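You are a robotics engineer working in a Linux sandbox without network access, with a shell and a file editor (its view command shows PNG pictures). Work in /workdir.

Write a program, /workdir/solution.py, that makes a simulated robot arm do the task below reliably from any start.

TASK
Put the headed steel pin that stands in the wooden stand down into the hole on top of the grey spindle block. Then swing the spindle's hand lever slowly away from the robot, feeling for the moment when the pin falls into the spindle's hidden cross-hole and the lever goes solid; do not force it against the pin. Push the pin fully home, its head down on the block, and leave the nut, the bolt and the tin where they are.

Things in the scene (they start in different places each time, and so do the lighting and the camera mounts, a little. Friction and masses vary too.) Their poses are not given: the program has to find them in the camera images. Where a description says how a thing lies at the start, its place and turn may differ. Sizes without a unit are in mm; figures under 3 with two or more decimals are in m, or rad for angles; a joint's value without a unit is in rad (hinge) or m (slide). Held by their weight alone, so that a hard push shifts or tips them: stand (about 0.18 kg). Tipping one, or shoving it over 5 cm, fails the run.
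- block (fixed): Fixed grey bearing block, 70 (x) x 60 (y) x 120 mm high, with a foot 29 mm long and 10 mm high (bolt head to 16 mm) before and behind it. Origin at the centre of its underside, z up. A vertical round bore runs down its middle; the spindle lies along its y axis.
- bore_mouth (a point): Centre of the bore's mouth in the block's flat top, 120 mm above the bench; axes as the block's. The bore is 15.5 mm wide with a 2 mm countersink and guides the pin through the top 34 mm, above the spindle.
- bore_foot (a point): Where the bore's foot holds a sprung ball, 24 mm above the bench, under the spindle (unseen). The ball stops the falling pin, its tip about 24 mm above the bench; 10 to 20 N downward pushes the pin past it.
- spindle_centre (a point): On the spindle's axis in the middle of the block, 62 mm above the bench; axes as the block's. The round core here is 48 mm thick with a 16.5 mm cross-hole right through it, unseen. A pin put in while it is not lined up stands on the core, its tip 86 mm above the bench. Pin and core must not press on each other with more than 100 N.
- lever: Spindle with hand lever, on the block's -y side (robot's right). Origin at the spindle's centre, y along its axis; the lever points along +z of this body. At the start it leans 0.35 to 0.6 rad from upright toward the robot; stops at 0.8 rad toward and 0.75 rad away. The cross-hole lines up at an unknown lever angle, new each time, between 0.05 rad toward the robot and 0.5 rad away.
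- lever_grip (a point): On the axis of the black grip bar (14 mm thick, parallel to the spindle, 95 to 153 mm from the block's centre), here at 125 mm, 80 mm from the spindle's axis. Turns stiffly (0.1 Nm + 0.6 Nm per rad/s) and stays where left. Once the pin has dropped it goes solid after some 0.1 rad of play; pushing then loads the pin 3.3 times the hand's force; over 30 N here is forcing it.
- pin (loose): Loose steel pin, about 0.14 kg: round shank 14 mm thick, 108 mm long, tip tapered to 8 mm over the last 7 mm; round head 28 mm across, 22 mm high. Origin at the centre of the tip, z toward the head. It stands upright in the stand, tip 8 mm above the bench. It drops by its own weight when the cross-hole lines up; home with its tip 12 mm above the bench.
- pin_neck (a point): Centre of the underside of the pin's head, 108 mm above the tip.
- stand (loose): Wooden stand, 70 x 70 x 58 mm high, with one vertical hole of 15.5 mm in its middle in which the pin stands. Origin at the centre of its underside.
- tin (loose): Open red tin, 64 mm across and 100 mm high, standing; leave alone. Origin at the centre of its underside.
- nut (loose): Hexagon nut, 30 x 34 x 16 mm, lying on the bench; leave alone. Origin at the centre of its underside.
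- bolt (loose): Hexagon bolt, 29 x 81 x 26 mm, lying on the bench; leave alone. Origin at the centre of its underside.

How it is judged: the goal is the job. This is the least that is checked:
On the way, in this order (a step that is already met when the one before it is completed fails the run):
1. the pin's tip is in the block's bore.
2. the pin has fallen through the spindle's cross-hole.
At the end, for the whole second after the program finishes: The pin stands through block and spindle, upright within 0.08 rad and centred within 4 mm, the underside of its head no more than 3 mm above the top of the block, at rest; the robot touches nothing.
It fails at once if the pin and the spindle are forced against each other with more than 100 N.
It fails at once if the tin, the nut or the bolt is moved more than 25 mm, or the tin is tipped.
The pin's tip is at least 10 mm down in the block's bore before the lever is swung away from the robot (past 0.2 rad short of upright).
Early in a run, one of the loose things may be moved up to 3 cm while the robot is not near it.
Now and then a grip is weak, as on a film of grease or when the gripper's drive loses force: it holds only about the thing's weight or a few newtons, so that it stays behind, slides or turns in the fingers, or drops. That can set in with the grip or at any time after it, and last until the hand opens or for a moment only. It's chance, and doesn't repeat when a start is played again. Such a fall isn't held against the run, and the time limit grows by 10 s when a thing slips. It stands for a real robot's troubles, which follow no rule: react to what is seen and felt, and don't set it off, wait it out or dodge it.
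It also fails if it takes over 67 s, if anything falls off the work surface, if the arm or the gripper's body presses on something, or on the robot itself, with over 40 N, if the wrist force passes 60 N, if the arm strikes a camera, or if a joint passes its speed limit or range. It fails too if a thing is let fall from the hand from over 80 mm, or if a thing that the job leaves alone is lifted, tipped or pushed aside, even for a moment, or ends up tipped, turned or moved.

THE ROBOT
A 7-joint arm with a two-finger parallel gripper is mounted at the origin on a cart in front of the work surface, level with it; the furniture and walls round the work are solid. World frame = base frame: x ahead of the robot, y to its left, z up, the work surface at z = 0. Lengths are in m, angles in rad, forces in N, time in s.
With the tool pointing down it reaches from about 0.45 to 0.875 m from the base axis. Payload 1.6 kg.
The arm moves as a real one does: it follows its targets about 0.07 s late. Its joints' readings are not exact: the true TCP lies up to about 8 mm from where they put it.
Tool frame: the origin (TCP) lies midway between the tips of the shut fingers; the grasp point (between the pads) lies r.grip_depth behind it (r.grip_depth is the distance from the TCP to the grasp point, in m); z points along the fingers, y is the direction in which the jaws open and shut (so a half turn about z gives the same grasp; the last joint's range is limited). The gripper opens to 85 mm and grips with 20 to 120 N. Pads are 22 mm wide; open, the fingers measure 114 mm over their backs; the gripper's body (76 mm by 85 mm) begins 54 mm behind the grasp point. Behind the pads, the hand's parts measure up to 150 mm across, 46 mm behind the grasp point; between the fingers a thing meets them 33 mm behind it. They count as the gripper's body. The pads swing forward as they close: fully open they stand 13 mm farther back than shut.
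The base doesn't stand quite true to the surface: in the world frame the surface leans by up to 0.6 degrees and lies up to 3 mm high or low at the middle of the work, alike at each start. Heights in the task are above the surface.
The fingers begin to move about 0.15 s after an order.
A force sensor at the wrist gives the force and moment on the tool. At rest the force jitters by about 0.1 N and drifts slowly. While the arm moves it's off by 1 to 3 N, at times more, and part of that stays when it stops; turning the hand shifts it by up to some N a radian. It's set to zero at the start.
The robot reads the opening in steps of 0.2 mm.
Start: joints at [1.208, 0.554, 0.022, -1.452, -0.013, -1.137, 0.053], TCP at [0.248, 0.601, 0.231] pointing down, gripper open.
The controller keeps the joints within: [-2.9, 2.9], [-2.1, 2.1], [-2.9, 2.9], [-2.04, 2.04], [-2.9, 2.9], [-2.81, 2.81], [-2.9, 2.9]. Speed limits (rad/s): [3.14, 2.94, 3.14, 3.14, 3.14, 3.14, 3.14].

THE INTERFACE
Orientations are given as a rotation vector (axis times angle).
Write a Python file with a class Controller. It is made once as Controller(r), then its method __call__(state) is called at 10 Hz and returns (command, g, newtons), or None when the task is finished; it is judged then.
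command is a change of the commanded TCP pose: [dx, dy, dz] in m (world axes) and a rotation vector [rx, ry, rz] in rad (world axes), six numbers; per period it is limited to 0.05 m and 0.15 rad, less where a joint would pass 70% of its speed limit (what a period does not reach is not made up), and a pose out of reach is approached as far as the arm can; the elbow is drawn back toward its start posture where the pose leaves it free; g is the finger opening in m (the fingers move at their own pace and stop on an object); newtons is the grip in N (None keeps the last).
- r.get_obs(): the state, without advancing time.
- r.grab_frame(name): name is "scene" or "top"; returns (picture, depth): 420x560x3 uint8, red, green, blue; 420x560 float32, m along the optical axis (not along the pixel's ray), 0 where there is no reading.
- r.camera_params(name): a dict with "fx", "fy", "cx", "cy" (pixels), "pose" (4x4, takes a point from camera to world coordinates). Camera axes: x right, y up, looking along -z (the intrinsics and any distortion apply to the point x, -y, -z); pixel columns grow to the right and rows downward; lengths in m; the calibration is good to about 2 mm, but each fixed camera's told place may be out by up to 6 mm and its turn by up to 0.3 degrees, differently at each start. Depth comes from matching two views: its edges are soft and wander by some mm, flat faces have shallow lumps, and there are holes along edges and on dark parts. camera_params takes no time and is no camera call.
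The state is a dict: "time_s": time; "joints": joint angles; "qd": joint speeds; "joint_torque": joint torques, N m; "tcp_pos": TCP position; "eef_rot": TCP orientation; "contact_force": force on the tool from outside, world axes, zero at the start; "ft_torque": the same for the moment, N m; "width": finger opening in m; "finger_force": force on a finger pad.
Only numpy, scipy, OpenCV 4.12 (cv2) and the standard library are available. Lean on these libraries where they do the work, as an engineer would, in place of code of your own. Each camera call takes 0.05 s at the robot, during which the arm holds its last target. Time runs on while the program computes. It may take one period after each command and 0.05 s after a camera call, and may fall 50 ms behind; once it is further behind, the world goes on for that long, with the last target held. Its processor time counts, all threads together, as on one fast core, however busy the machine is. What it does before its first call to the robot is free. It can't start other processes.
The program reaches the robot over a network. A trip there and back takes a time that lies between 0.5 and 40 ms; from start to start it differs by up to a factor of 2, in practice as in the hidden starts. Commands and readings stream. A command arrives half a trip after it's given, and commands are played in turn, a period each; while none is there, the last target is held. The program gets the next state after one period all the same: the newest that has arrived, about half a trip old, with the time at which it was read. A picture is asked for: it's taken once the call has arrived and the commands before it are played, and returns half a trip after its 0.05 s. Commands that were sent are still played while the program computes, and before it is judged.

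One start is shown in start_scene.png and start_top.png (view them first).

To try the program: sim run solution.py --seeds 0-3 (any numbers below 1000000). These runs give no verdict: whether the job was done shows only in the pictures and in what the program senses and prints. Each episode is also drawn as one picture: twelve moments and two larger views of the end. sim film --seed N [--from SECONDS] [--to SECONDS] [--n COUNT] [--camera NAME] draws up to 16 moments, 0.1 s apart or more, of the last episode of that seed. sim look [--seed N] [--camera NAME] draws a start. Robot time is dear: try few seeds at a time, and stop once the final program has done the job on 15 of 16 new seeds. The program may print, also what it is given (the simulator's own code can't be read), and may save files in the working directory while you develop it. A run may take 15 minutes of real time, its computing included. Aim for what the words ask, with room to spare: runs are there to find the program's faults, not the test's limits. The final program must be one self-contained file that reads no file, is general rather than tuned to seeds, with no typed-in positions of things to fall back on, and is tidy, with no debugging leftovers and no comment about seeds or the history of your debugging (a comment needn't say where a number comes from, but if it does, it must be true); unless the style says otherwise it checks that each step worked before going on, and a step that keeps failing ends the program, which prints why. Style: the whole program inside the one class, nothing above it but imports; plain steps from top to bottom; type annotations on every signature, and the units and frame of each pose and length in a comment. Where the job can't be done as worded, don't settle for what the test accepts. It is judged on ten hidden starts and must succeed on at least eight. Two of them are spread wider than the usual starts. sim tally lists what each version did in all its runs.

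View /workdir/start_scene.png

View /workdir/start_top.png

```bash
cd /workdir; ls -la; sim --help; sim run --help; sim look --help; sim film --help; nproc; python3 -c "import matplotlib; print(1)"
```

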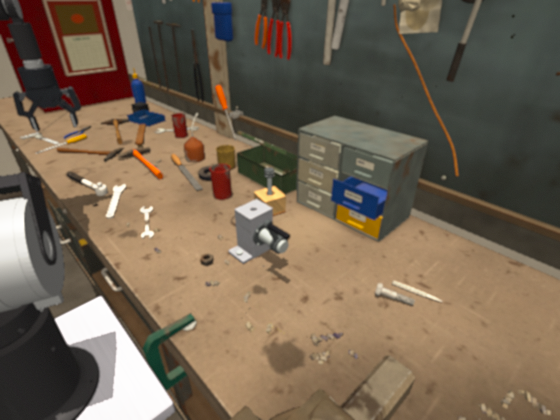

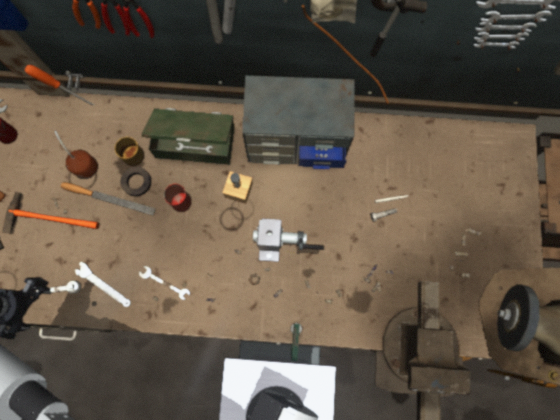

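```text
total 668
drwxr-xr-x  3 agent agent   4096 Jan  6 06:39 .
drwxr-xr-x 23 root  root    4096 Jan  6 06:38 ..
drwxr-xr-x  2 agent agent   4096 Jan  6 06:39 pics
-rw-r--r--  1 agent agent 310411 Jan  1  1970 start_scene.png
-rw-r--r--  1 agent agent 359830 Jan  1  1970 start_top.png
usage: sim [-h] {run,look,film,tally} ...

positional arguments:
  {run,look,film,tally}

options:
  -h, --help            show this help message and exit
usage: sim run [-h] [--seeds SEEDS] [--film] program

positional arguments:
  program

options:
  -h, --help     show this help message and exit
  --seeds SEEDS
  --film
usage: sim look [-h] [--seed SEED] [--camera CAMERA]

options:
  -h, --help       show this help message and exit
  --seed SEED
  --camera CAMERA
usage: sim film [-h] [--seed SEED] [--from START] [--to STOP] [--n N]
                [--camera CAMERA]

options:
  -h, --help       show this help message and exit
  --seed SEED
  --from START
  --to STOP
  --n N
  --camera CAMERA
4
Traceback (most recent call last):
  File "<string>", line 1, in <module>
    import matplotlib; print(1)
    ^^^^^^^^^^^^^^^^^
ModuleNotFoundError: No module named 'matplotlib'
```

```bash
cd /workdir; mkdir -p data; cat > cap.py <<'E'
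import numpy as np, pickle, time, os
class Controller:
    def __init__(self, r):
        self.r=r
        print([a for a in dir(r) if not a.startswith('_')], r.grip_depth)
    def __call__(self, s):
        r=self.r
        d={'s':s}
        for n in ('top','scene'):
            d[n]=[r.grab_frame(n) for _ in range(4)]
            d[n+'_p']=r.camera_params(n)
        print(s, d['top_p'], d['scene_p'], r.get_obs()['time_s'])
        k=len(os.listdir('/workdir/data'))
        pickle.dump(d,open('/workdir/data/%03d.pkl'%k,'wb'))
        return None
E
sim run cap.py --seeds 0-1; ls data pics
```

```text
seed 0: ran (1.71 s)
  peaks (forces smoothed over 0.04 s; joint_speed as a share of its limit): {'wrist_N': 0.02, 'joint_speed': 0.0}
  printed:
    ['PlanningError', 'camera_params', 'get_obs', 'grab_frame', 'grip_depth'] 0.0187
    {'time_s': 0.0, 'joints': array([ 1.20819835,  0.55437938,  0.02247435, -1.45252734, -0.01292115,
           -1.13657607,  0.05280634]), 'qd': array([-1.66755315e-03, -5.78158428e-04, -1.16770225e-03,  3.82011801e-04,
            7.90199724e-04,  1.52861879e-03,  8.01423355e-05]), 'joint_torque': array([-5.33265284e-02, -4.13700872e+01, -1.77456860e+00,  1.26191202e+01,
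           -5.47959573e-01, -2.61333720e-02,  1.50884322e-02]), 'tcp_pos': array([0.24734967, 0.60053068, 0.23043705]), 'eef_rot': array([ 2.60956814e+00,  1.74750572e+00, -2.30359067e-03]), 'contact_force': array([0., 0., 0.]), 'ft_torque': array([-0.00160423, -0.00103768, -0.00241302]), 'finger_force': 0.0, 'width': 0.08549799999999999} {'fx': 465.414325288503, 'fy': 465.414325288503, 'cx': 281.0540399086487, 'cy': 212.78465494688166, 'pose': array([[-0.00446747,  0.97846803, -0.2063501 ,  0.28319471],
           [-0.99995224, -0.00616496, -0.007584  ,  0.02305058],
           [-0.00869284,  0.20630636,  0.97844883,  1.39332205],
           [ 0.        ,  0.        ,  0.        ,  1.        ]])} {'fx': 343.8373941144623, 'fy': 343.8373941144623, 'cx': 280.039490820389, 'cy': 210.0723254596239, 'pose': array([[ 0.73592002,  0.38701601, -0.55555408,  0.0648501 ],
           [-0.67621465,  0.37893065, -0.63177948, -0.52394181],
           [-0.03399231,  0.84061298,  0.54056854,  0.55676755],
           [ 0.        ,  0.        ,  0.        ,  1.        ]])} 0.4083
seed 1: ran (1.72 s)
  peaks (forces smoothed over 0.04 s; joint_speed as a share of its limit): {'wrist_N': 0.02, 'joint_speed': 0.0}
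  printed:
    ['PlanningError', 'camera_params', 'get_obs', 'grab_frame', 'grip_depth'] 0.0187
    {'time_s': 0.0, 'joints': array([ 1.20820239,  0.55438308,  0.02246872, -1.45253136, -0.01292001,
           -1.13656539,  0.05279836]), 'qd': array([-1.44427418e-03, -1.11097768e-05,  1.74540562e-03,  1.70291926e-03,
            9.81863900e-04,  3.69626597e-04,  5.17586544e-04]), 'joint_torque': array([-5.11247948e-02, -4.13537042e+01, -1.76669270e+00,  1.26386224e+01,
           -5.33365814e-01, -1.98411564e-02,  1.48319187e-02]), 'tcp_pos': array([0.24735016, 0.60053126, 0.23043337]), 'eef_rot': array([ 2.60956244e+00,  1.74751475e+00, -2.29825493e-03]), 'contact_force': array([0., 0., 0.]), 'ft_torque': array([ 0.00238119, -0.00544806,  0.00161186]), 'finger_force': 0.0, 'width': 0.08549799999999999} {'fx': 465.414325288503, 'fy': 465.414325288503, 'cx': 281.0540399086487, 'cy': 212.78465494688166, 'pose': array([[-0.01900379,  0.98305376, -0.18232982,  0.28297404],
           [-0.99979861, -0.01986114, -0.00287727,  0.01240402],
           [-0.00644979,  0.18223843,  0.98323322,  1.38873458],
           [ 0.        ,  0.        ,  0.        ,  1.        ]])} {'fx': 343.8373941144623, 'fy': 343.8373941144623, 'cx': 280.039490820389, 'cy': 210.0723254596239, 'pose': array([[ 0.73742654,  0.36840396, -0.56611008,  0.08101932],
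           [-0.67536556,  0.39084734, -0.62539565, -0.5055838 ],
           [-0.00913561,  0.8435146 ,  0.53702855,  0.55962606],
           [ 0.        ,  0.        ,  0.        ,  1.        ]])} 0.4167
2 run
data:
000.pkl
001.pkl

pics:
```

```bash
cd /workdir; sim run cap.py --seeds 2-11 | grep seed; ls data pics; cat > v.py <<'E'
import numpy as np, pickle, cv2,glob
def cloud(d,p):
    v,u=np.mgrid[:420,:560]
    P=np.stack([(u-p['cx'])/p['fx']*d,-(v-p['cy'])/p['fy']*d,-d],-1)
    return P@p['pose'][:3,:3].T+p['pose'][:3,3]
if __name__=='__main__':
  fs=sorted(glob.glob('data/*.pkl'))
  T=[];S=[]
  for f in fs:
    d=pickle.load(open(f,'rb'))
    T.append(cv2.resize(d['top'][0][0][120:320,150:410,::-1],None,fx=2,fy=2,interpolation=cv2.INTER_CUBIC))
    S.append(cv2.resize(d['scene'][0][0][130:330,150:410,::-1],None,fx=2,fy=2,interpolation=cv2.INTER_CUBIC))
  for n,A in(('t',T),('s',S)):
    cv2.imwrite(n+'.png',np.vstack([np.hstack(A[i:i+4]) for i in range(0,12,4)]))
E
python3 v.py
```

View /workdir/t.png

View /workdir/s.png

```text
seed 2: ran (1.71 s)
seed 3: ran (1.72 s)
seed 4: ran (1.72 s)
seed 5: ran (1.71 s)
seed 6: ran (1.72 s)
seed 7: ran (1.72 s)
seed 8: ran (1.72 s)
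seed 9: ran (1.72 s)
seed 10: ran (1.72 s)
seed 11: ran (1.72 s)
data:
000.pkl
001.pkl
002.pkl
003.pkl
004.pkl
005.pkl
006.pkl
007.pkl
008.pkl
009.pkl
010.pkl
011.pkl

pics:
```

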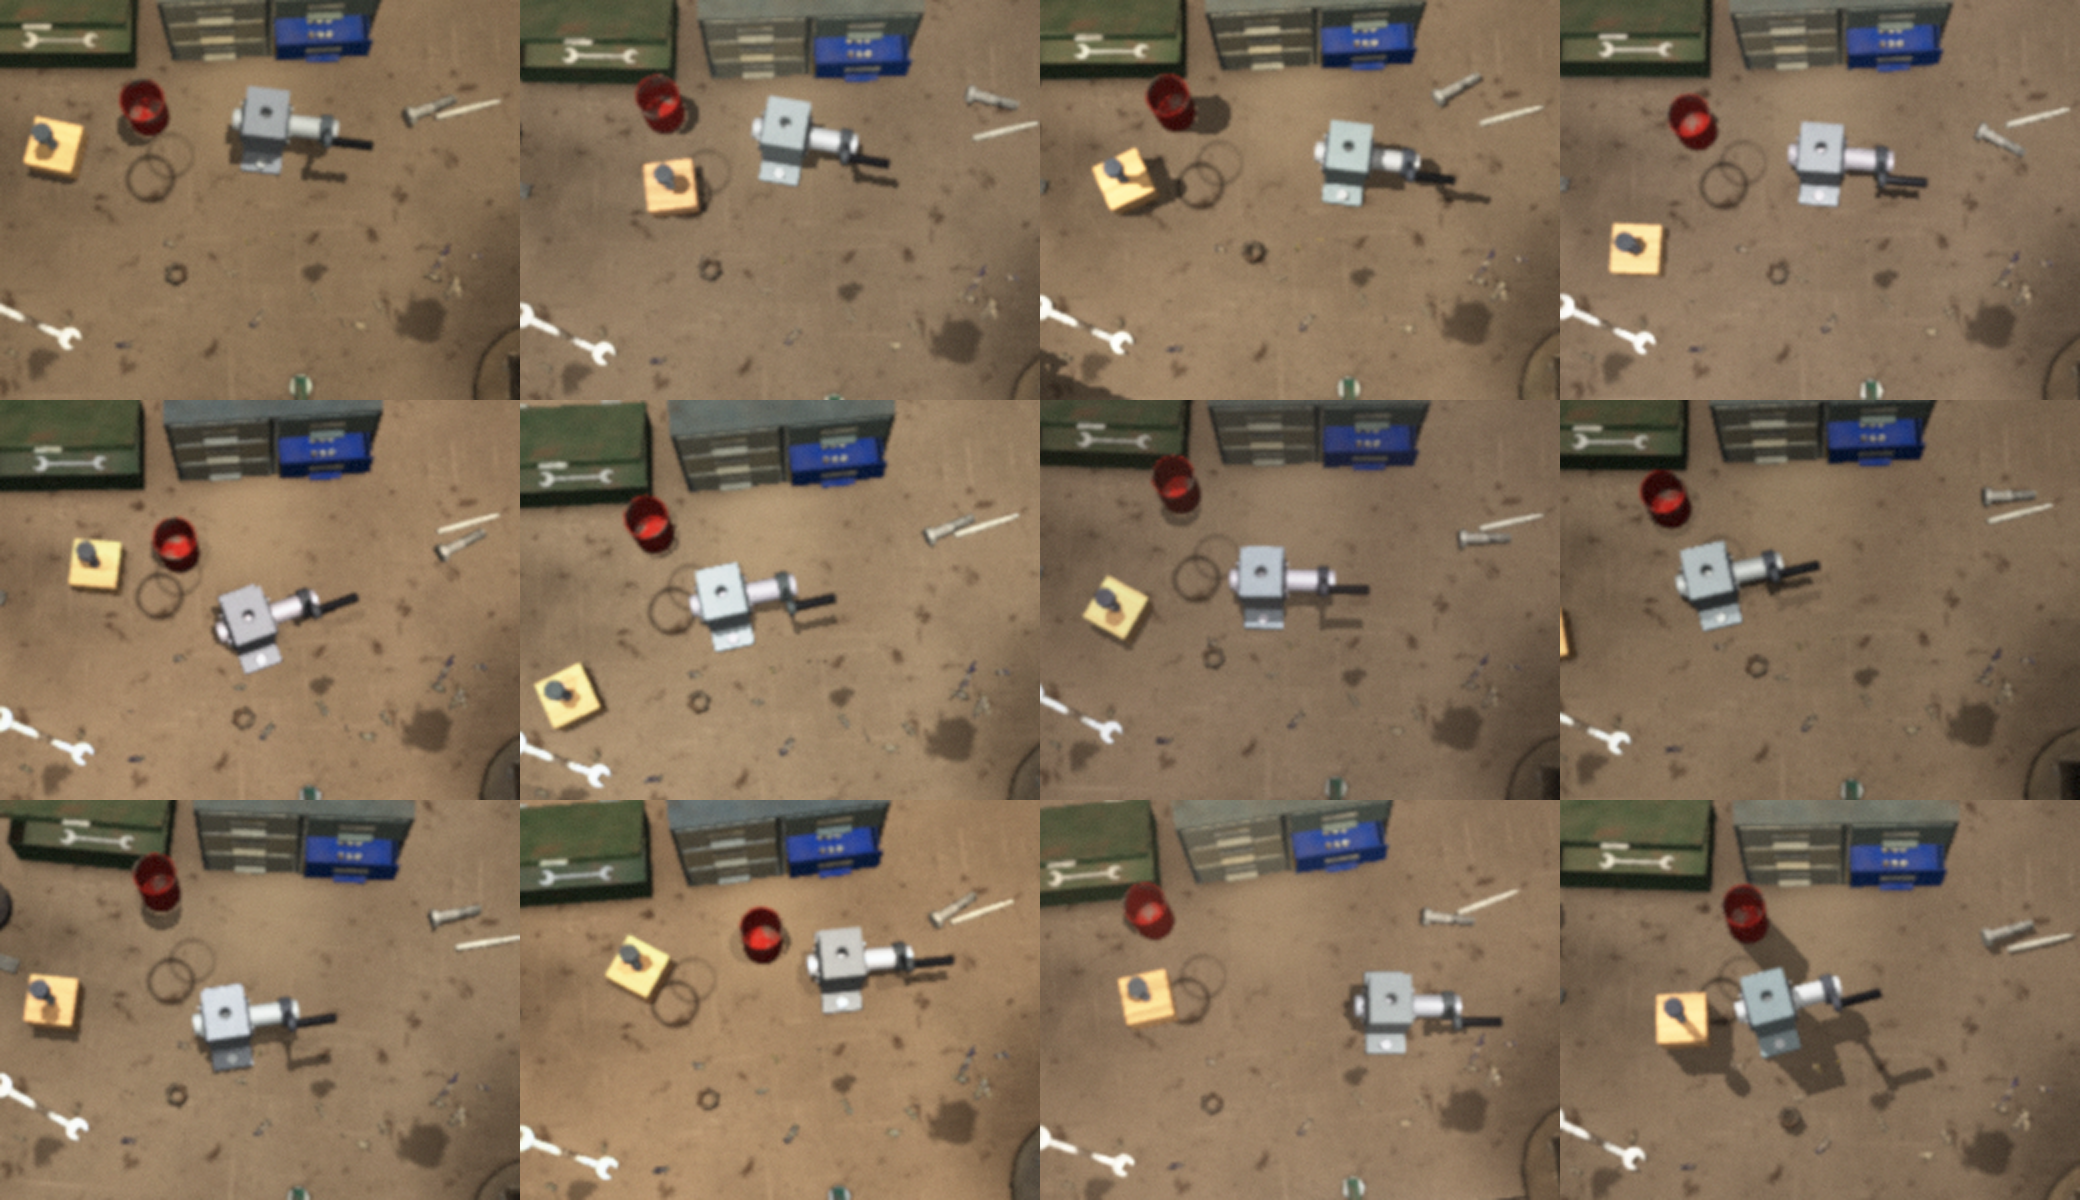

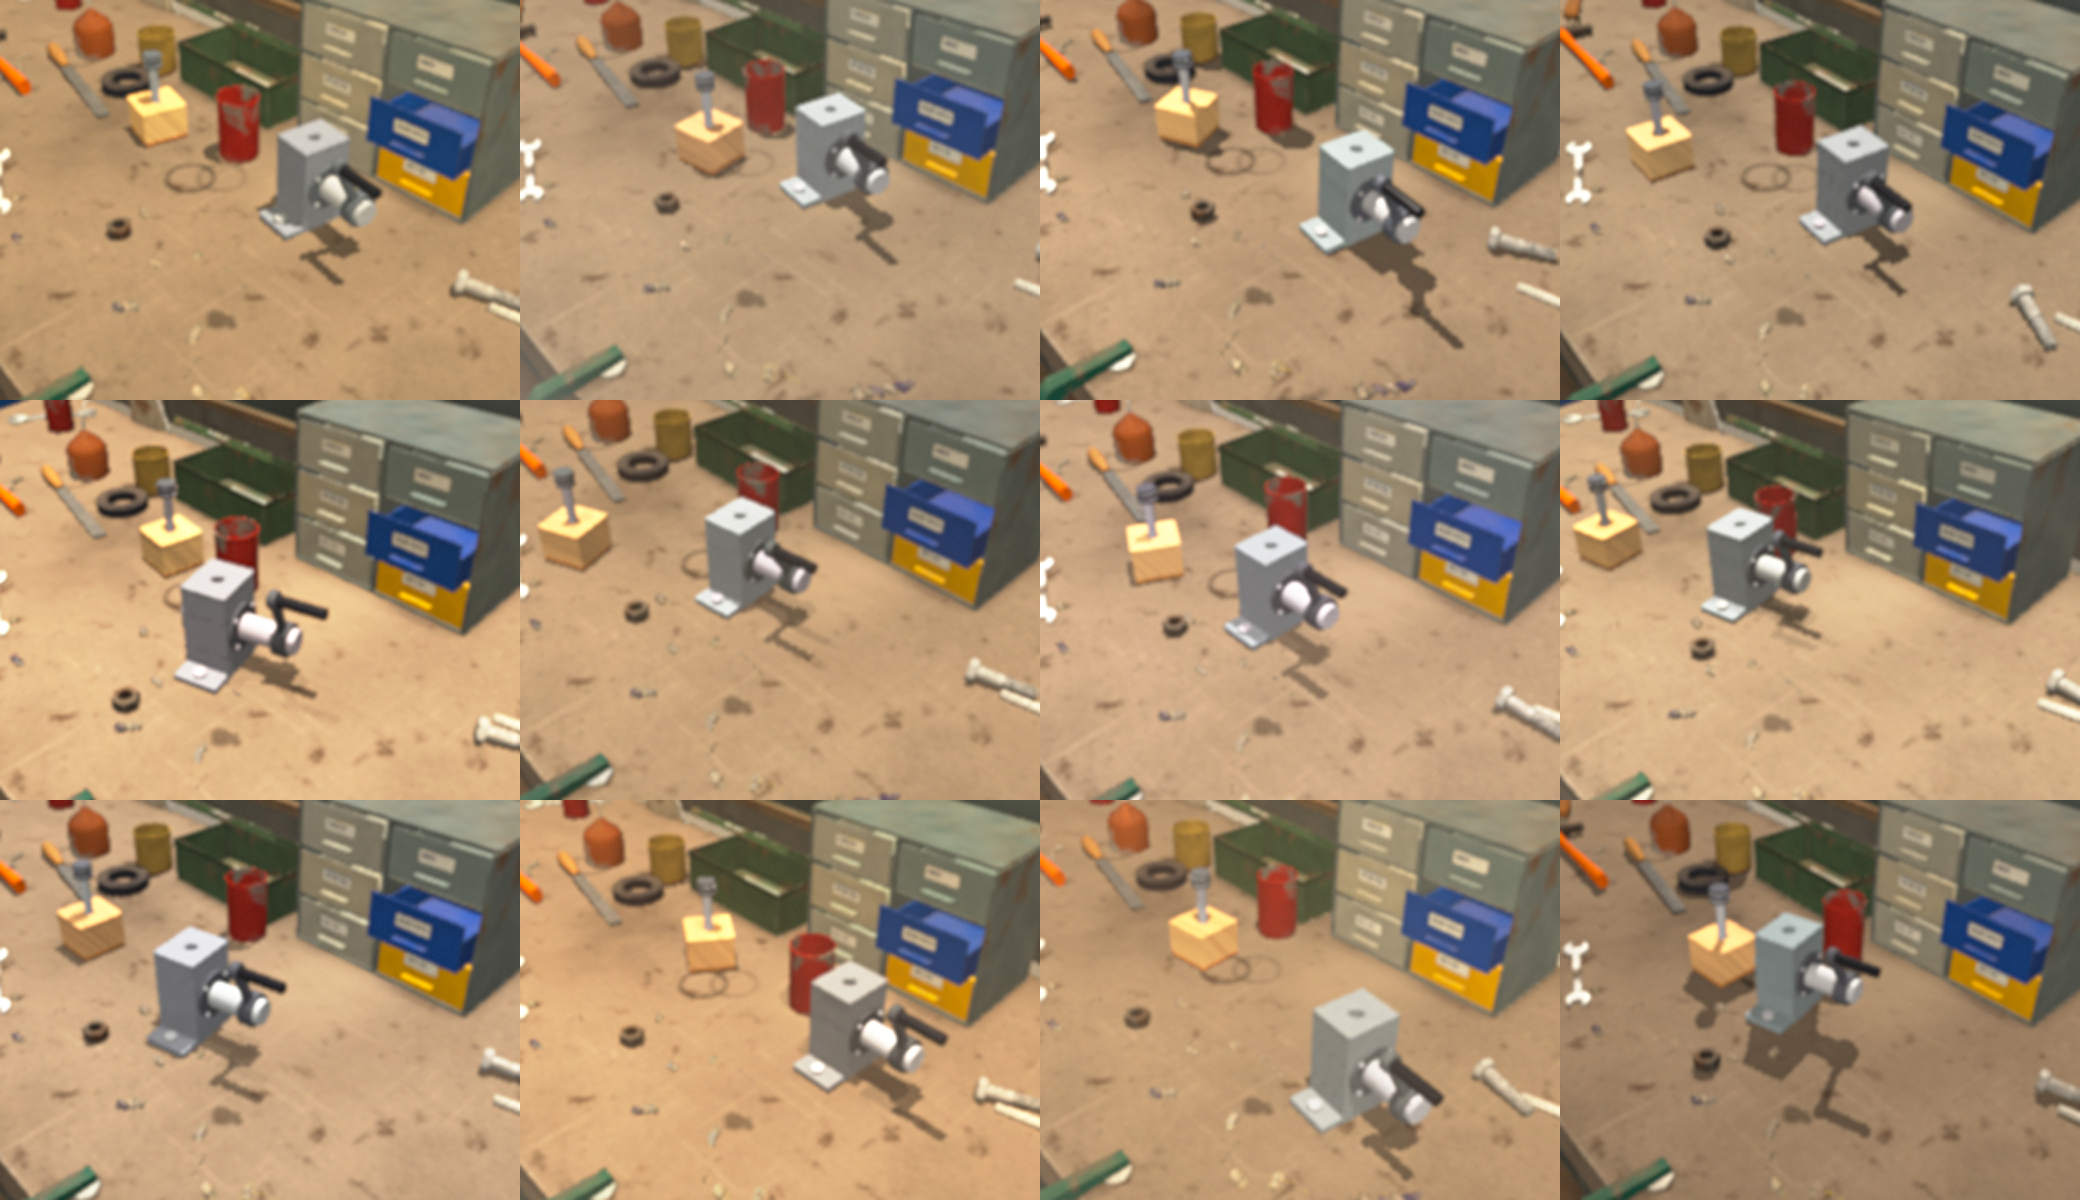

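```bash
cd /workdir; cat > v2.py <<'E'
from v import *
rows=[]
for k in (0,4):
  d=pickle.load(open('data/%03d.pkl'%k,'rb'))
  for n,sl in(('top',np.s_[140:280,160:350]),('scene',np.s_[140:280,180:370])):
    im,dp=d[n][0];P=cloud(dp,d[n+'_p'])
    z=cv2.applyColorMap(np.clip((P[...,2]+.01)/.16*255,0,255).astype('u1'),cv2.COLORMAP_TURBO);z[dp==0]=0
    D=np.array([f[1] for f in d[n]]);I=np.array([f[0] for f in d[n]]).astype(float)
    ok=(D>0).all(0)
    print(n,np.median(D.std(0)[ok]),I.std(0).mean(),ok.mean(),(D>0).any(0).mean())
    rows.append(cv2.resize(np.hstack([im[...,::-1][sl],z[sl]]),None,fx=4,fy=4,interpolation=cv2.INTER_NEAREST))
cv2.imwrite('t.png',np.vstack(rows))
d=pickle.load(open('data/000.pkl','rb'))
im,dp=d['top'][0];P=cloud(dp,d['top_p'])
z=cv2.applyColorMap(np.clip((P[...,2]+.01)/.3*255,0,255).astype('u1'),cv2.COLORMAP_TURBO);z[dp==0]=0
z2=cv2.applyColorMap(np.clip((P[...,2]+.015)/.03*255,0,255).astype('u1'),cv2.COLORMAP_TURBO);z2[dp==0]=0
im,dp=d['scene'][0];P=cloud(dp,d['scene_p'])
z3=cv2.applyColorMap(np.clip((P[...,2]+.01)/.3*255,0,255).astype('u1'),cv2.COLORMAP_TURBO);z3[dp==0]=0
z4=cv2.applyColorMap(np.clip((P[...,2]+.015)/.03*255,0,255).astype('u1'),cv2.COLORMAP_TURBO);z4[dp==0]=0
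cv2.imwrite('s.png',np.vstack([np.hstack([z,z2]),np.hstack([z3,z4])]))
E
python3 v2.py
```

View /workdir/t.png

View /workdir/s.png

```text
top 0.00292844 1.5455479343342833 0.8606335034013606 0.9715901360544218
scene 0.0015804413 0.5507150966424064 0.9111352040816326 0.9759311224489796
top 0.002994435 1.571834973468476 0.8147704081632653 0.9708886054421769
scene 0.0016186894 0.5567096896074681 0.9052763605442177 0.977687074829932
```

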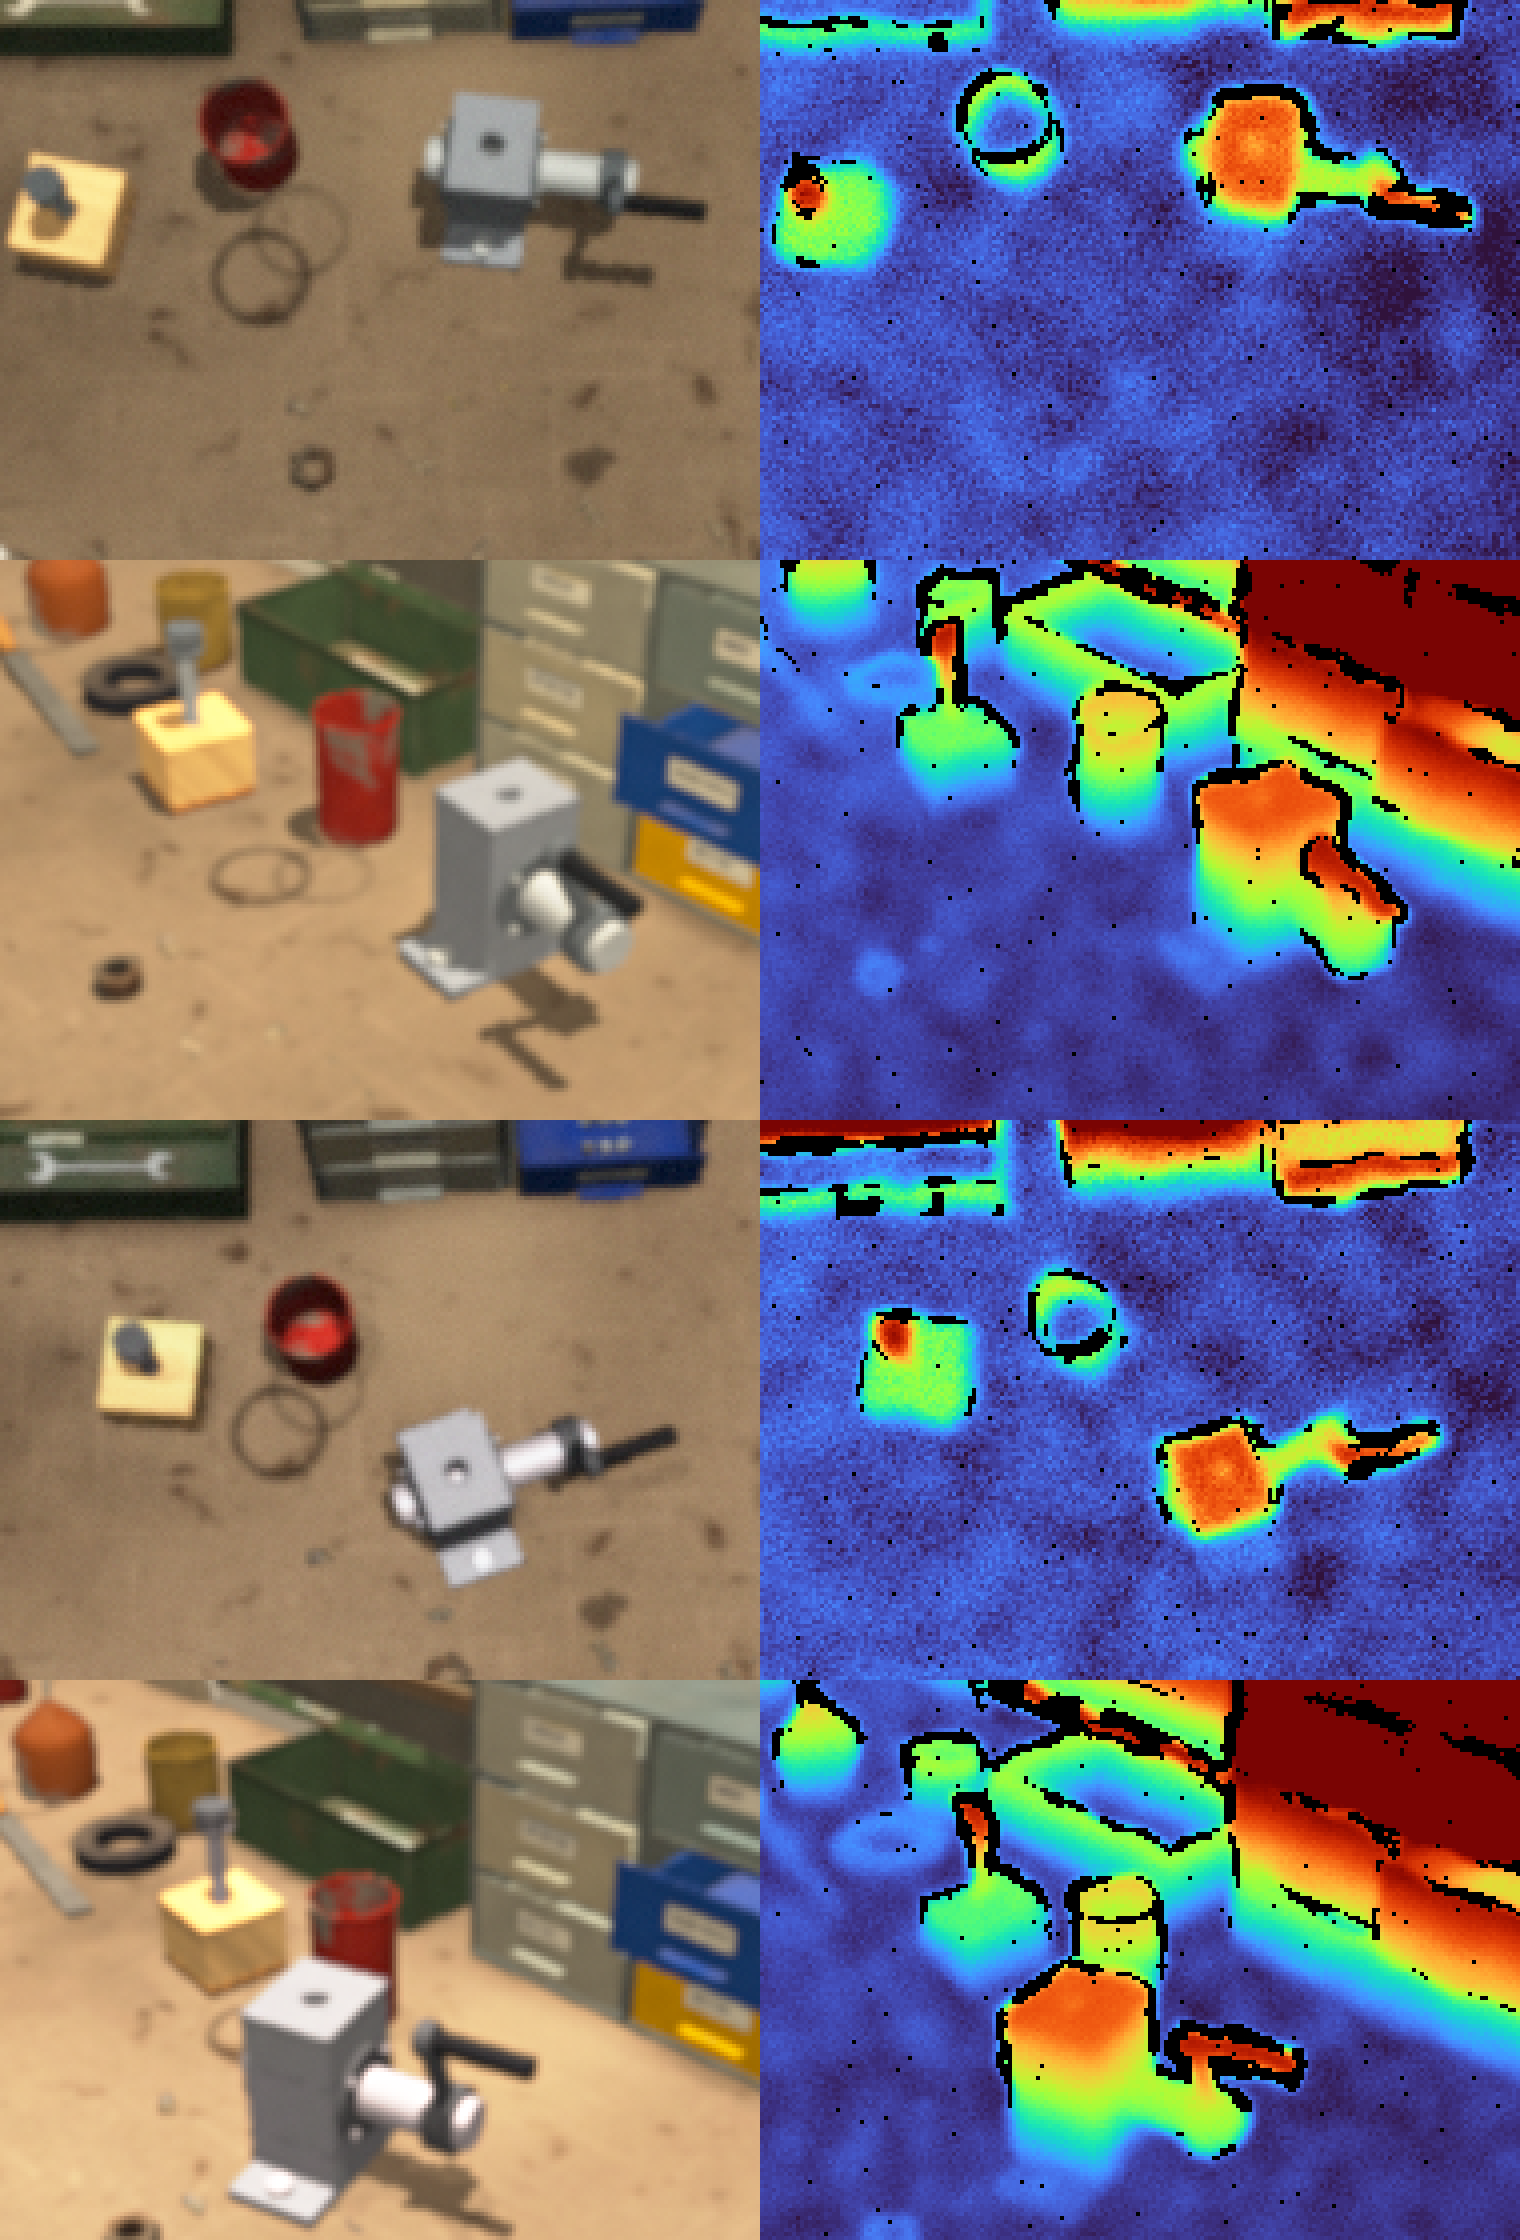

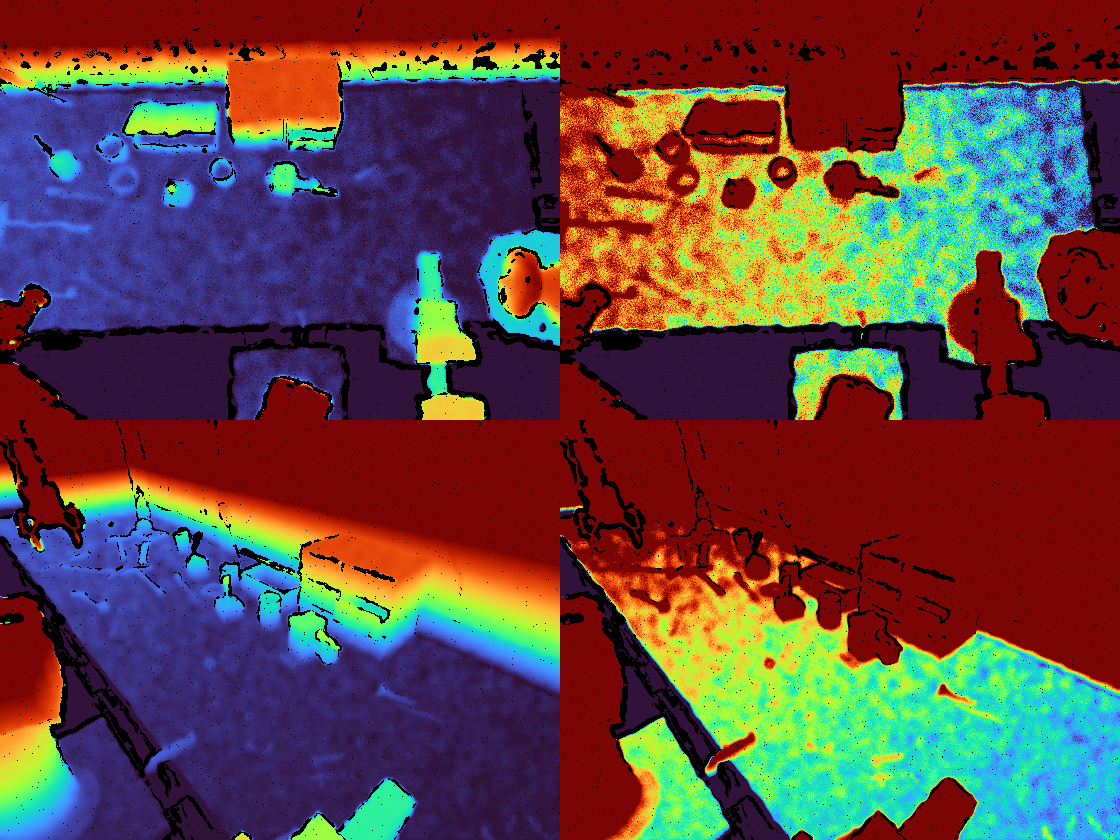

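```bash
cd /workdir; cat > p1.py <<'E'
from v import *
import warnings; warnings.simplefilter('ignore')
from scipy import ndimage, optimize
import time
def view(d,n):
    I=np.mean([f[0] for f in d[n]],0).astype('f4');D=np.array([f[1] for f in d[n]])
    c=(D>0).sum(0);D=np.where(c>=2,D.sum(0)/np.maximum(c,1),np.nan)
    p=d[n+'_p'];P=cloud(D,p)
    Q=P[::3,::3].reshape(-1,3);R=np.hypot(Q[:,0],Q[:,1]);Q=Q[(R>.45)&(R<.85)&(Q[:,0]>.4)&(abs(Q[:,2])<.03)]
    A=np.c_[Q[:,:2],np.ones(len(Q))];k=np.ones(len(Q),bool)
    for t in(.012,.006,.004,.004):
        pl=np.linalg.lstsq(A[k],Q[k,2],rcond=None)[0];k=abs(A@pl-Q[:,2])<t
    H=P[...,2]-P[...,0]*pl[0]-P[...,1]*pl[1]-pl[2]
    return dict(I=I,P=P,H=H,pl=pl,p=p)
def samp(v,X):
    X=X.copy();pl=v['pl'];p=v['p'];X[...,2]+=X[...,0]*pl[0]+X[...,1]*pl[1]+pl[2]
    c=(X-p['pose'][:3,3])@p['pose'][:3,:3]
    u=p['cx']+p['fx']*c[...,0]/-c[...,2];w=p['cy']-p['fy']*c[...,1]/-c[...,2]
    return cv2.remap(v['I'],u.astype('f4'),w.astype('f4'),cv2.INTER_CUBIC)
def blobs(v,h):
    m=cv2.morphologyEx((abs(v['H']-h)<.012).astype('u1'),cv2.MORPH_OPEN,np.ones((5,5)))
    n,L=cv2.connectedComponents(m);o=[]
    for i in range(1,n):
        Q=v['P'][L==i];c=np.median(Q,0)
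        if .4<np.hypot(*c[:2])<.95:
            o.append((c,cv2.minAreaRect(Q[:,:2].astype('f4'))[1],np.median(v['I'][L==i],0),len(Q),np.median(v['H'][L==i])))
    return o
def fit(v,c,h,hx,hy,yaws):
    t=np.linspace(-.8,.8,13)
    e=np.vstack([np.c_[s*hx+0*t,t*hy] for s in(1,-1)]+[np.c_[t*hx,s*hy+0*t] for s in(1,-1)])
    nn=np.repeat([[1,0],[-1,0],[0,1],[0,-1]],13,0)*.002
    def sc(q):
        q=np.atleast_2d(q);C,S=np.cos(q[:,2:]),np.sin(q[:,2:]);o=[]
        for b in(e-nn,e+nn):
            X=np.stack([q[:,:1]+C*b[:,0]-S*b[:,1],q[:,1:2]+S*b[:,0]+C*b[:,1],h+0*C*b[:,0]],-1)
            o.append(samp(v,X))
        return np.sqrt(np.linalg.norm(o[0]-o[1],axis=-1)).mean(1)
    g=np.arange(-.010,.0101,.002)
    G=np.stack(np.meshgrid(c[0]+g,c[1]+g,yaws),-1).reshape(-1,3);q=G[sc(G).argmax()]
    for s in(1,.3):
        g=np.arange(-3,4)*s
        G=q+np.stack(np.meshgrid(g*.0007,g*.0007,g*.02),-1).reshape(-1,3);S=sc(G);q=G[S.argmax()]
    return q,S.max()
np.set_printoptions(precision=4,suppress=True,linewidth=200)
if __name__=='__main__':
  rows=[]
  for f in sorted(glob.glob('data/*.pkl')):
    d=pickle.load(open(f,'rb'));T=view(d,'top');S=view(d,'scene')
    print(f,T['pl'],S['pl'])
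    if f.endswith('000.pkl'):
        for h in(.12,.058):
            for b in blobs(T,h):print(h,b)
        for y in np.arange(-.25,.25,.05):
            for V in (T,S):
              P=V['P'];print(round(y,2),[np.nanpercentile(P[...,0][(abs(P[...,1]-y)<.025)&(P[...,0]>.78)&(V['H']>h)&(V['H']<.5)],2).round(3) for h in(.1,.14,.18,.22,.28)])
    b=max([b for b in blobs(T,.12) if min(b[1])>.04 and max(b[1])<.1],key=lambda b:b[3])
    s=max([b for b in blobs(T,.058) if min(b[1])>.04 and max(b[1])<.1],key=lambda b:b[2][:2].sum())
    row=[]
    for nm,c,h,hx,hy,ys in(('block',b,.12,.035,.03,np.arange(-.7,.7,.1)),('stand',s,.058,.035,.035,np.arange(-.8,.8,.1))):
        q,a=fit(T,c[0],h,hx,hy,ys);q2,a2=fit(S,q,h,hx,hy,ys)
        print('  ',nm,q,round(a,1),'scene-top',(q2-q)*[1e3,1e3,1],round(a2,1),'coarse',((c[0][:2]-q[:2])*1e3).round(1),c[4].round(4),c[2].round())
        for V,qq in((T,q),(S,q2)):
            g=np.arange(60,-61,-1)*1e-3;X,Y=np.meshgrid(g,g,indexing='ij');C,Sn=np.cos(qq[2]),np.sin(qq[2])
            im=np.clip(samp(V,np.stack([qq[0]+C*X-Sn*Y,qq[1]+Sn*X+C*Y,h+0*X],-1)),0,255).astype('u1')[...,::-1].copy()
            cv2.rectangle(im,(60-int(hy*1e3),25),(60+int(hy*1e3),95),(0,0,255));im[60,60]=(0,255,0);row.append(im)
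    rows.append(np.hstack(row))
  cv2.imwrite('t.png',cv2.resize(np.hstack([np.vstack(rows[:6]),np.vstack(rows[6:12])]),None,fx=1.7,fy=1.7))
E
python3 p1.py
```

View /workdir/t.png

```text
data/000.pkl [ 0.0043  0.0143 -0.0022] [ 0.0019  0.0125 -0.002 ]
0.12 (array([0.804 , 0.3049, 0.1259]), (0.2352960705757141, 0.041999321430921555), array([82.125, 83.5  , 55.5  ], dtype=float32), 658, np.float64(0.12019026220708967))
0.12 (array([ 0.7158, -0.1057,  0.1215]), (0.01170741394162178, 0.027113039046525955), array([19.375, 32.5  , 56.875], dtype=float32), 50, np.float64(0.1220457367703826))
0.12 (array([0.6214, 0.0064, 0.1165]), (0.050738878548145294, 0.0690697506070137), array([165.5  , 168.125, 168.   ], dtype=float32), 380, np.float64(0.11581079000021223))
0.12 (array([ 0.305 , -0.3886,  0.1044]), (0.036198925226926804, 0.09435822814702988), array([127.75, 108.25,  79.  ], dtype=float32), 311, np.float64(0.11072422822999865))
0.12 (array([ 0.0975, -0.3918,  0.104 ]), (0.023899070918560028, 0.01784263551235199), array([94.5 , 79.  , 57.75], dtype=float32), 56, np.float64(0.11139409425454298))
0.058 (array([0.6864, 0.1866, 0.0662]), (0.015032604336738586, 0.021310195326805115), array([69.25 , 31.625, 25.5  ], dtype=float32), 40, np.float64(0.06269385402114015))
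0.058 (array([0.6684, 0.633 , 0.0702]), (0.019864223897457123, 0.06645835936069489), array([96.5  , 46.375, 25.5  ], dtype=float32), 174, np.float64(0.06028687948547727))
0.058 (array([0.6317, 0.1668, 0.0655]), (0.015082459896802902, 0.01255758199840784), array([60.5 , 29.25, 23.75], dtype=float32), 25, np.float64(0.06257571467551452))
0.058 (array([0.5848, 0.3111, 0.0624]), (0.06370516121387482, 0.07150624692440033), array([248.  , 219.5 , 139.75], dtype=float32), 370, np.float64(0.057706738625467546))
-0.25 [np.float64(0.92), np.float64(0.924), np.float64(0.93), np.float64(0.931), np.float64(0.931)]
-0.25 [np.float64(0.926), np.float64(0.93), np.float64(0.93), np.float64(0.938), np.float64(0.938)]
-0.2 [np.float64(0.906), np.float64(0.905), np.float64(0.904), np.float64(0.904), np.float64(0.902)]
-0.2 [np.float64(0.905), np.float64(0.905), np.float64(0.905), np.float64(0.905), np.float64(0.905)]
-0.15 [np.float64(0.792), np.float64(0.792), np.float64(0.792), np.float64(0.794), np.float64(0.899)]
-0.15 [np.float64(0.786), np.float64(0.788), np.float64(0.79), np.float64(0.796), np.float64(0.91)]
-0.1 [np.float64(0.786), np.float64(0.786), np.float64(0.786), np.float64(0.786), np.float64(0.93)]
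-0.1 [np.float64(0.789), np.float64(0.789), np.float64(0.791), np.float64(0.792), np.float64(0.932)]
-0.05 [np.float64(0.786), np.float64(0.786), np.float64(0.786), np.float64(0.786), np.float64(0.93)]
-0.05 [np.float64(0.791), np.float64(0.791), np.float64(0.792), np.float64(0.793), np.float64(0.929)]
-0.0 [np.float64(0.786), np.float64(0.786), np.float64(0.786), np.float64(0.786), np.float64(0.928)]
-0.0 [np.float64(0.788), np.float64(0.794), np.float64(0.794), np.float64(0.795), np.float64(0.936)]
0.05 [np.float64(0.786), np.float64(0.786), np.float64(0.786), np.float64(0.786), np.float64(0.931)]
0.05 [np.float64(0.79), np.float64(0.791), np.float64(0.792), np.float64(0.794), np.float64(0.937)]
0.1 [np.float64(0.786), np.float64(0.786), np.float64(0.786), np.float64(0.786), np.float64(0.932)]
0.1 [np.float64(0.796), np.float64(0.797), np.float64(0.797), np.float64(0.797), np.float64(0.938)]
0.15 [np.float64(0.789), np.float64(0.789), np.float64(0.789), np.float64(0.791), np.float64(0.912)]
0.15 [np.float64(0.826), np.float64(0.826), np.float64(0.826), np.float64(0.827), np.float64(0.918)]
0.2 [np.float64(0.796), np.float64(0.91), np.float64(0.91), np.float64(0.91), np.float64(0.91)]
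0.2 [np.float64(0.819), np.float64(0.92), np.float64(0.92), np.float64(0.92), np.float64(0.92)]
   block [ 0.6243  0.0097 -0.134 ] 7.8 scene-top [ 8.91  -5.79  -0.012] 7.6 coarse [-2.9 -3.3] 0.1158 [166. 168. 168.]
   stand [ 0.5975  0.3218 -0.234 ] 9.9 scene-top [ 8.81  -0.07  -0.026] 6.3 coarse [-12.7 -10.7] 0.0577 [248. 220. 140.]
data/001.pkl [0.0022 0.0112 0.0051] [-0.0041  0.0135  0.0099]
   block [ 0.6426  0.0281 -0.166 ] 9.3 scene-top [-6.21  -4.    -0.026] 9.0 coarse [-0.2 -1.1] 0.1189 [196. 204. 202.]
   stand [0.5667 0.1977 0.132 ] 9.8 scene-top [-7.09  -4.49   0.002] 6.6 coarse [-12.3 -12.7] 0.0572 [247. 214. 151.]
data/002.pkl [0.0031 0.0115 0.0093] [ 0.0011  0.0139 -0.0019]
   block [ 0.5906 -0.0469 -0.146 ] 9.6 scene-top [-3.3    4.88  -0.008] 9.0 coarse [-5.6  0. ] 0.1152 [194. 205. 200.]
   stand [0.5647 0.2862 0.426 ] 9.6 scene-top [-8.7   10.7   -0.046] 6.3 coarse [ -5.7 -12.7] 0.0556 [252. 233. 162.]
data/003.pkl [-0.0015  0.0066  0.0017] [ 0.0029  0.0063 -0.0032]
   block [ 0.5904  0.0227 -0.094 ] 9.1 scene-top [ 0.42   8.    -0.014] 8.9 coarse [-4.   2.7] 0.1178 [196. 200. 203.]
   stand [ 0.457   0.2959 -0.034 ] 10.1 scene-top [-0.91   6.49  -0.012] 7.1 coarse [ -9.8 -12.7] 0.057 [249. 228. 163.]
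data/004.pkl [0.0014 0.0108 0.0009] [-0.0019  0.0083 -0.0008]
   block [0.5018 0.0399 0.314 ] 8.6 scene-top [4.21 4.21 0.02] 10.0 coarse [-5.8 -2.7] 0.1175 [197. 194. 198.]
   stand [ 0.6005  0.2658 -0.154 ] 9.6 scene-top [1.58  5.3   0.008] 6.8 coarse [ -9.1 -12.7] 0.0585 [246. 225. 152.]
data/005.pkl [ 0.      0.0114 -0.0092] [-0.0024  0.0099  0.003 ]
   block [0.556  0.0977 0.146 ] 10.4 scene-top [0.7   1.72  0.006] 9.3 coarse [-3.1  0. ] 0.1166 [221. 228. 229.]
   stand [0.4327 0.3302 0.378 ] 10.6 scene-top [-1.09  -1.09   0.034] 7.0 coarse [-10.5 -12.7] 0.0571 [247. 232. 163.]
data/006.pkl [0.0018 0.0084 0.0021] [0.0023 0.0096 0.0059]
   block [0.548  0.0712 0.026 ] 9.0 scene-top [-1.09   1.51  -0.026] 9.2 coarse [-3.3 -0.5] 0.1165 [185. 192. 198.]
   stand [ 0.5026  0.287  -0.486 ] 9.8 scene-top [-0.7    1.9   -0.006] 7.1 coarse [ -7.1 -12.7] 0.0576 [232. 214. 150.]
data/007.pkl [ 0.0095  0.0112 -0.0016] [-0.0018  0.0109 -0.001 ]
   block [0.5538 0.1593 0.232 ] 9.6 scene-top [-0.42   3.09  -0.012] 8.7 coarse [-5.7 -2.7] 0.1164 [178. 186. 186.]
   stand [0.4756 0.4038 0.206 ] 10.1 scene-top [-1.3   -0.7   -0.052] 6.5 coarse [-11.8 -12.5] 0.0557 [234. 192. 125.]
data/008.pkl [ 0.0034  0.0103 -0.0075] [0.0011 0.0131 0.0012]
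   block [0.5042 0.0872 0.214 ] 9.3 scene-top [-10.49    3.3     0.024] 9.0 coarse [-3.5 -2.2] 0.1172 [213. 218. 223.]
   stand [ 0.514   0.3472 -0.042 ] 8.7 scene-top [-9.3    6.    -0.018] 6.7 coarse [-10.7 -12.7] 0.0594 [247. 214. 144.]
data/009.pkl [-0.0002  0.0105  0.0072] [0.0028 0.0068 0.0042]
   block [ 0.5836 -0.0789  0.014 ] 9.2 scene-top [ 2.    -0.42  -0.014] 9.5 coarse [-1.3  0.9] 0.1165 [203. 200. 194.]
   stand [ 0.6084  0.2216 -0.594 ] 10.0 scene-top [ 2.7  -1.37  0.04] 6.3 coarse [-10.9 -10. ] 0.0576 [248. 235. 162.]
data/010.pkl [ 0.0027  0.0151 -0.004 ] [0.0018 0.0122 0.0075]
   block [ 0.5052 -0.1217 -0.146 ] 8.1 scene-top [-3.3   -1.79   0.046] 7.5 coarse [-6.7  0.6] 0.1168 [185. 189. 188.]
   stand [0.5631 0.2321 0.078 ] 8.1 scene-top [-2.21  -0.98   0.022] 5.8 coarse [-10.5 -12.7] 0.0571 [246. 213. 143.]
data/011.pkl [-0.0031  0.0088  0.0023] [-0.003   0.0078  0.0023]
   block [0.5349 0.1003 0.286 ] 9.2 scene-top [ 0.88 -0.7   0.  ] 7.5 coarse [-2.9  1. ] 0.1165 [167. 181. 182.]
   stand [0.5142 0.2281 0.06  ] 10.3 scene-top [ 2.49  -0.07   0.046] 6.6 coarse [-12.5 -11.4] 0.0559 [252. 231. 164.]
```

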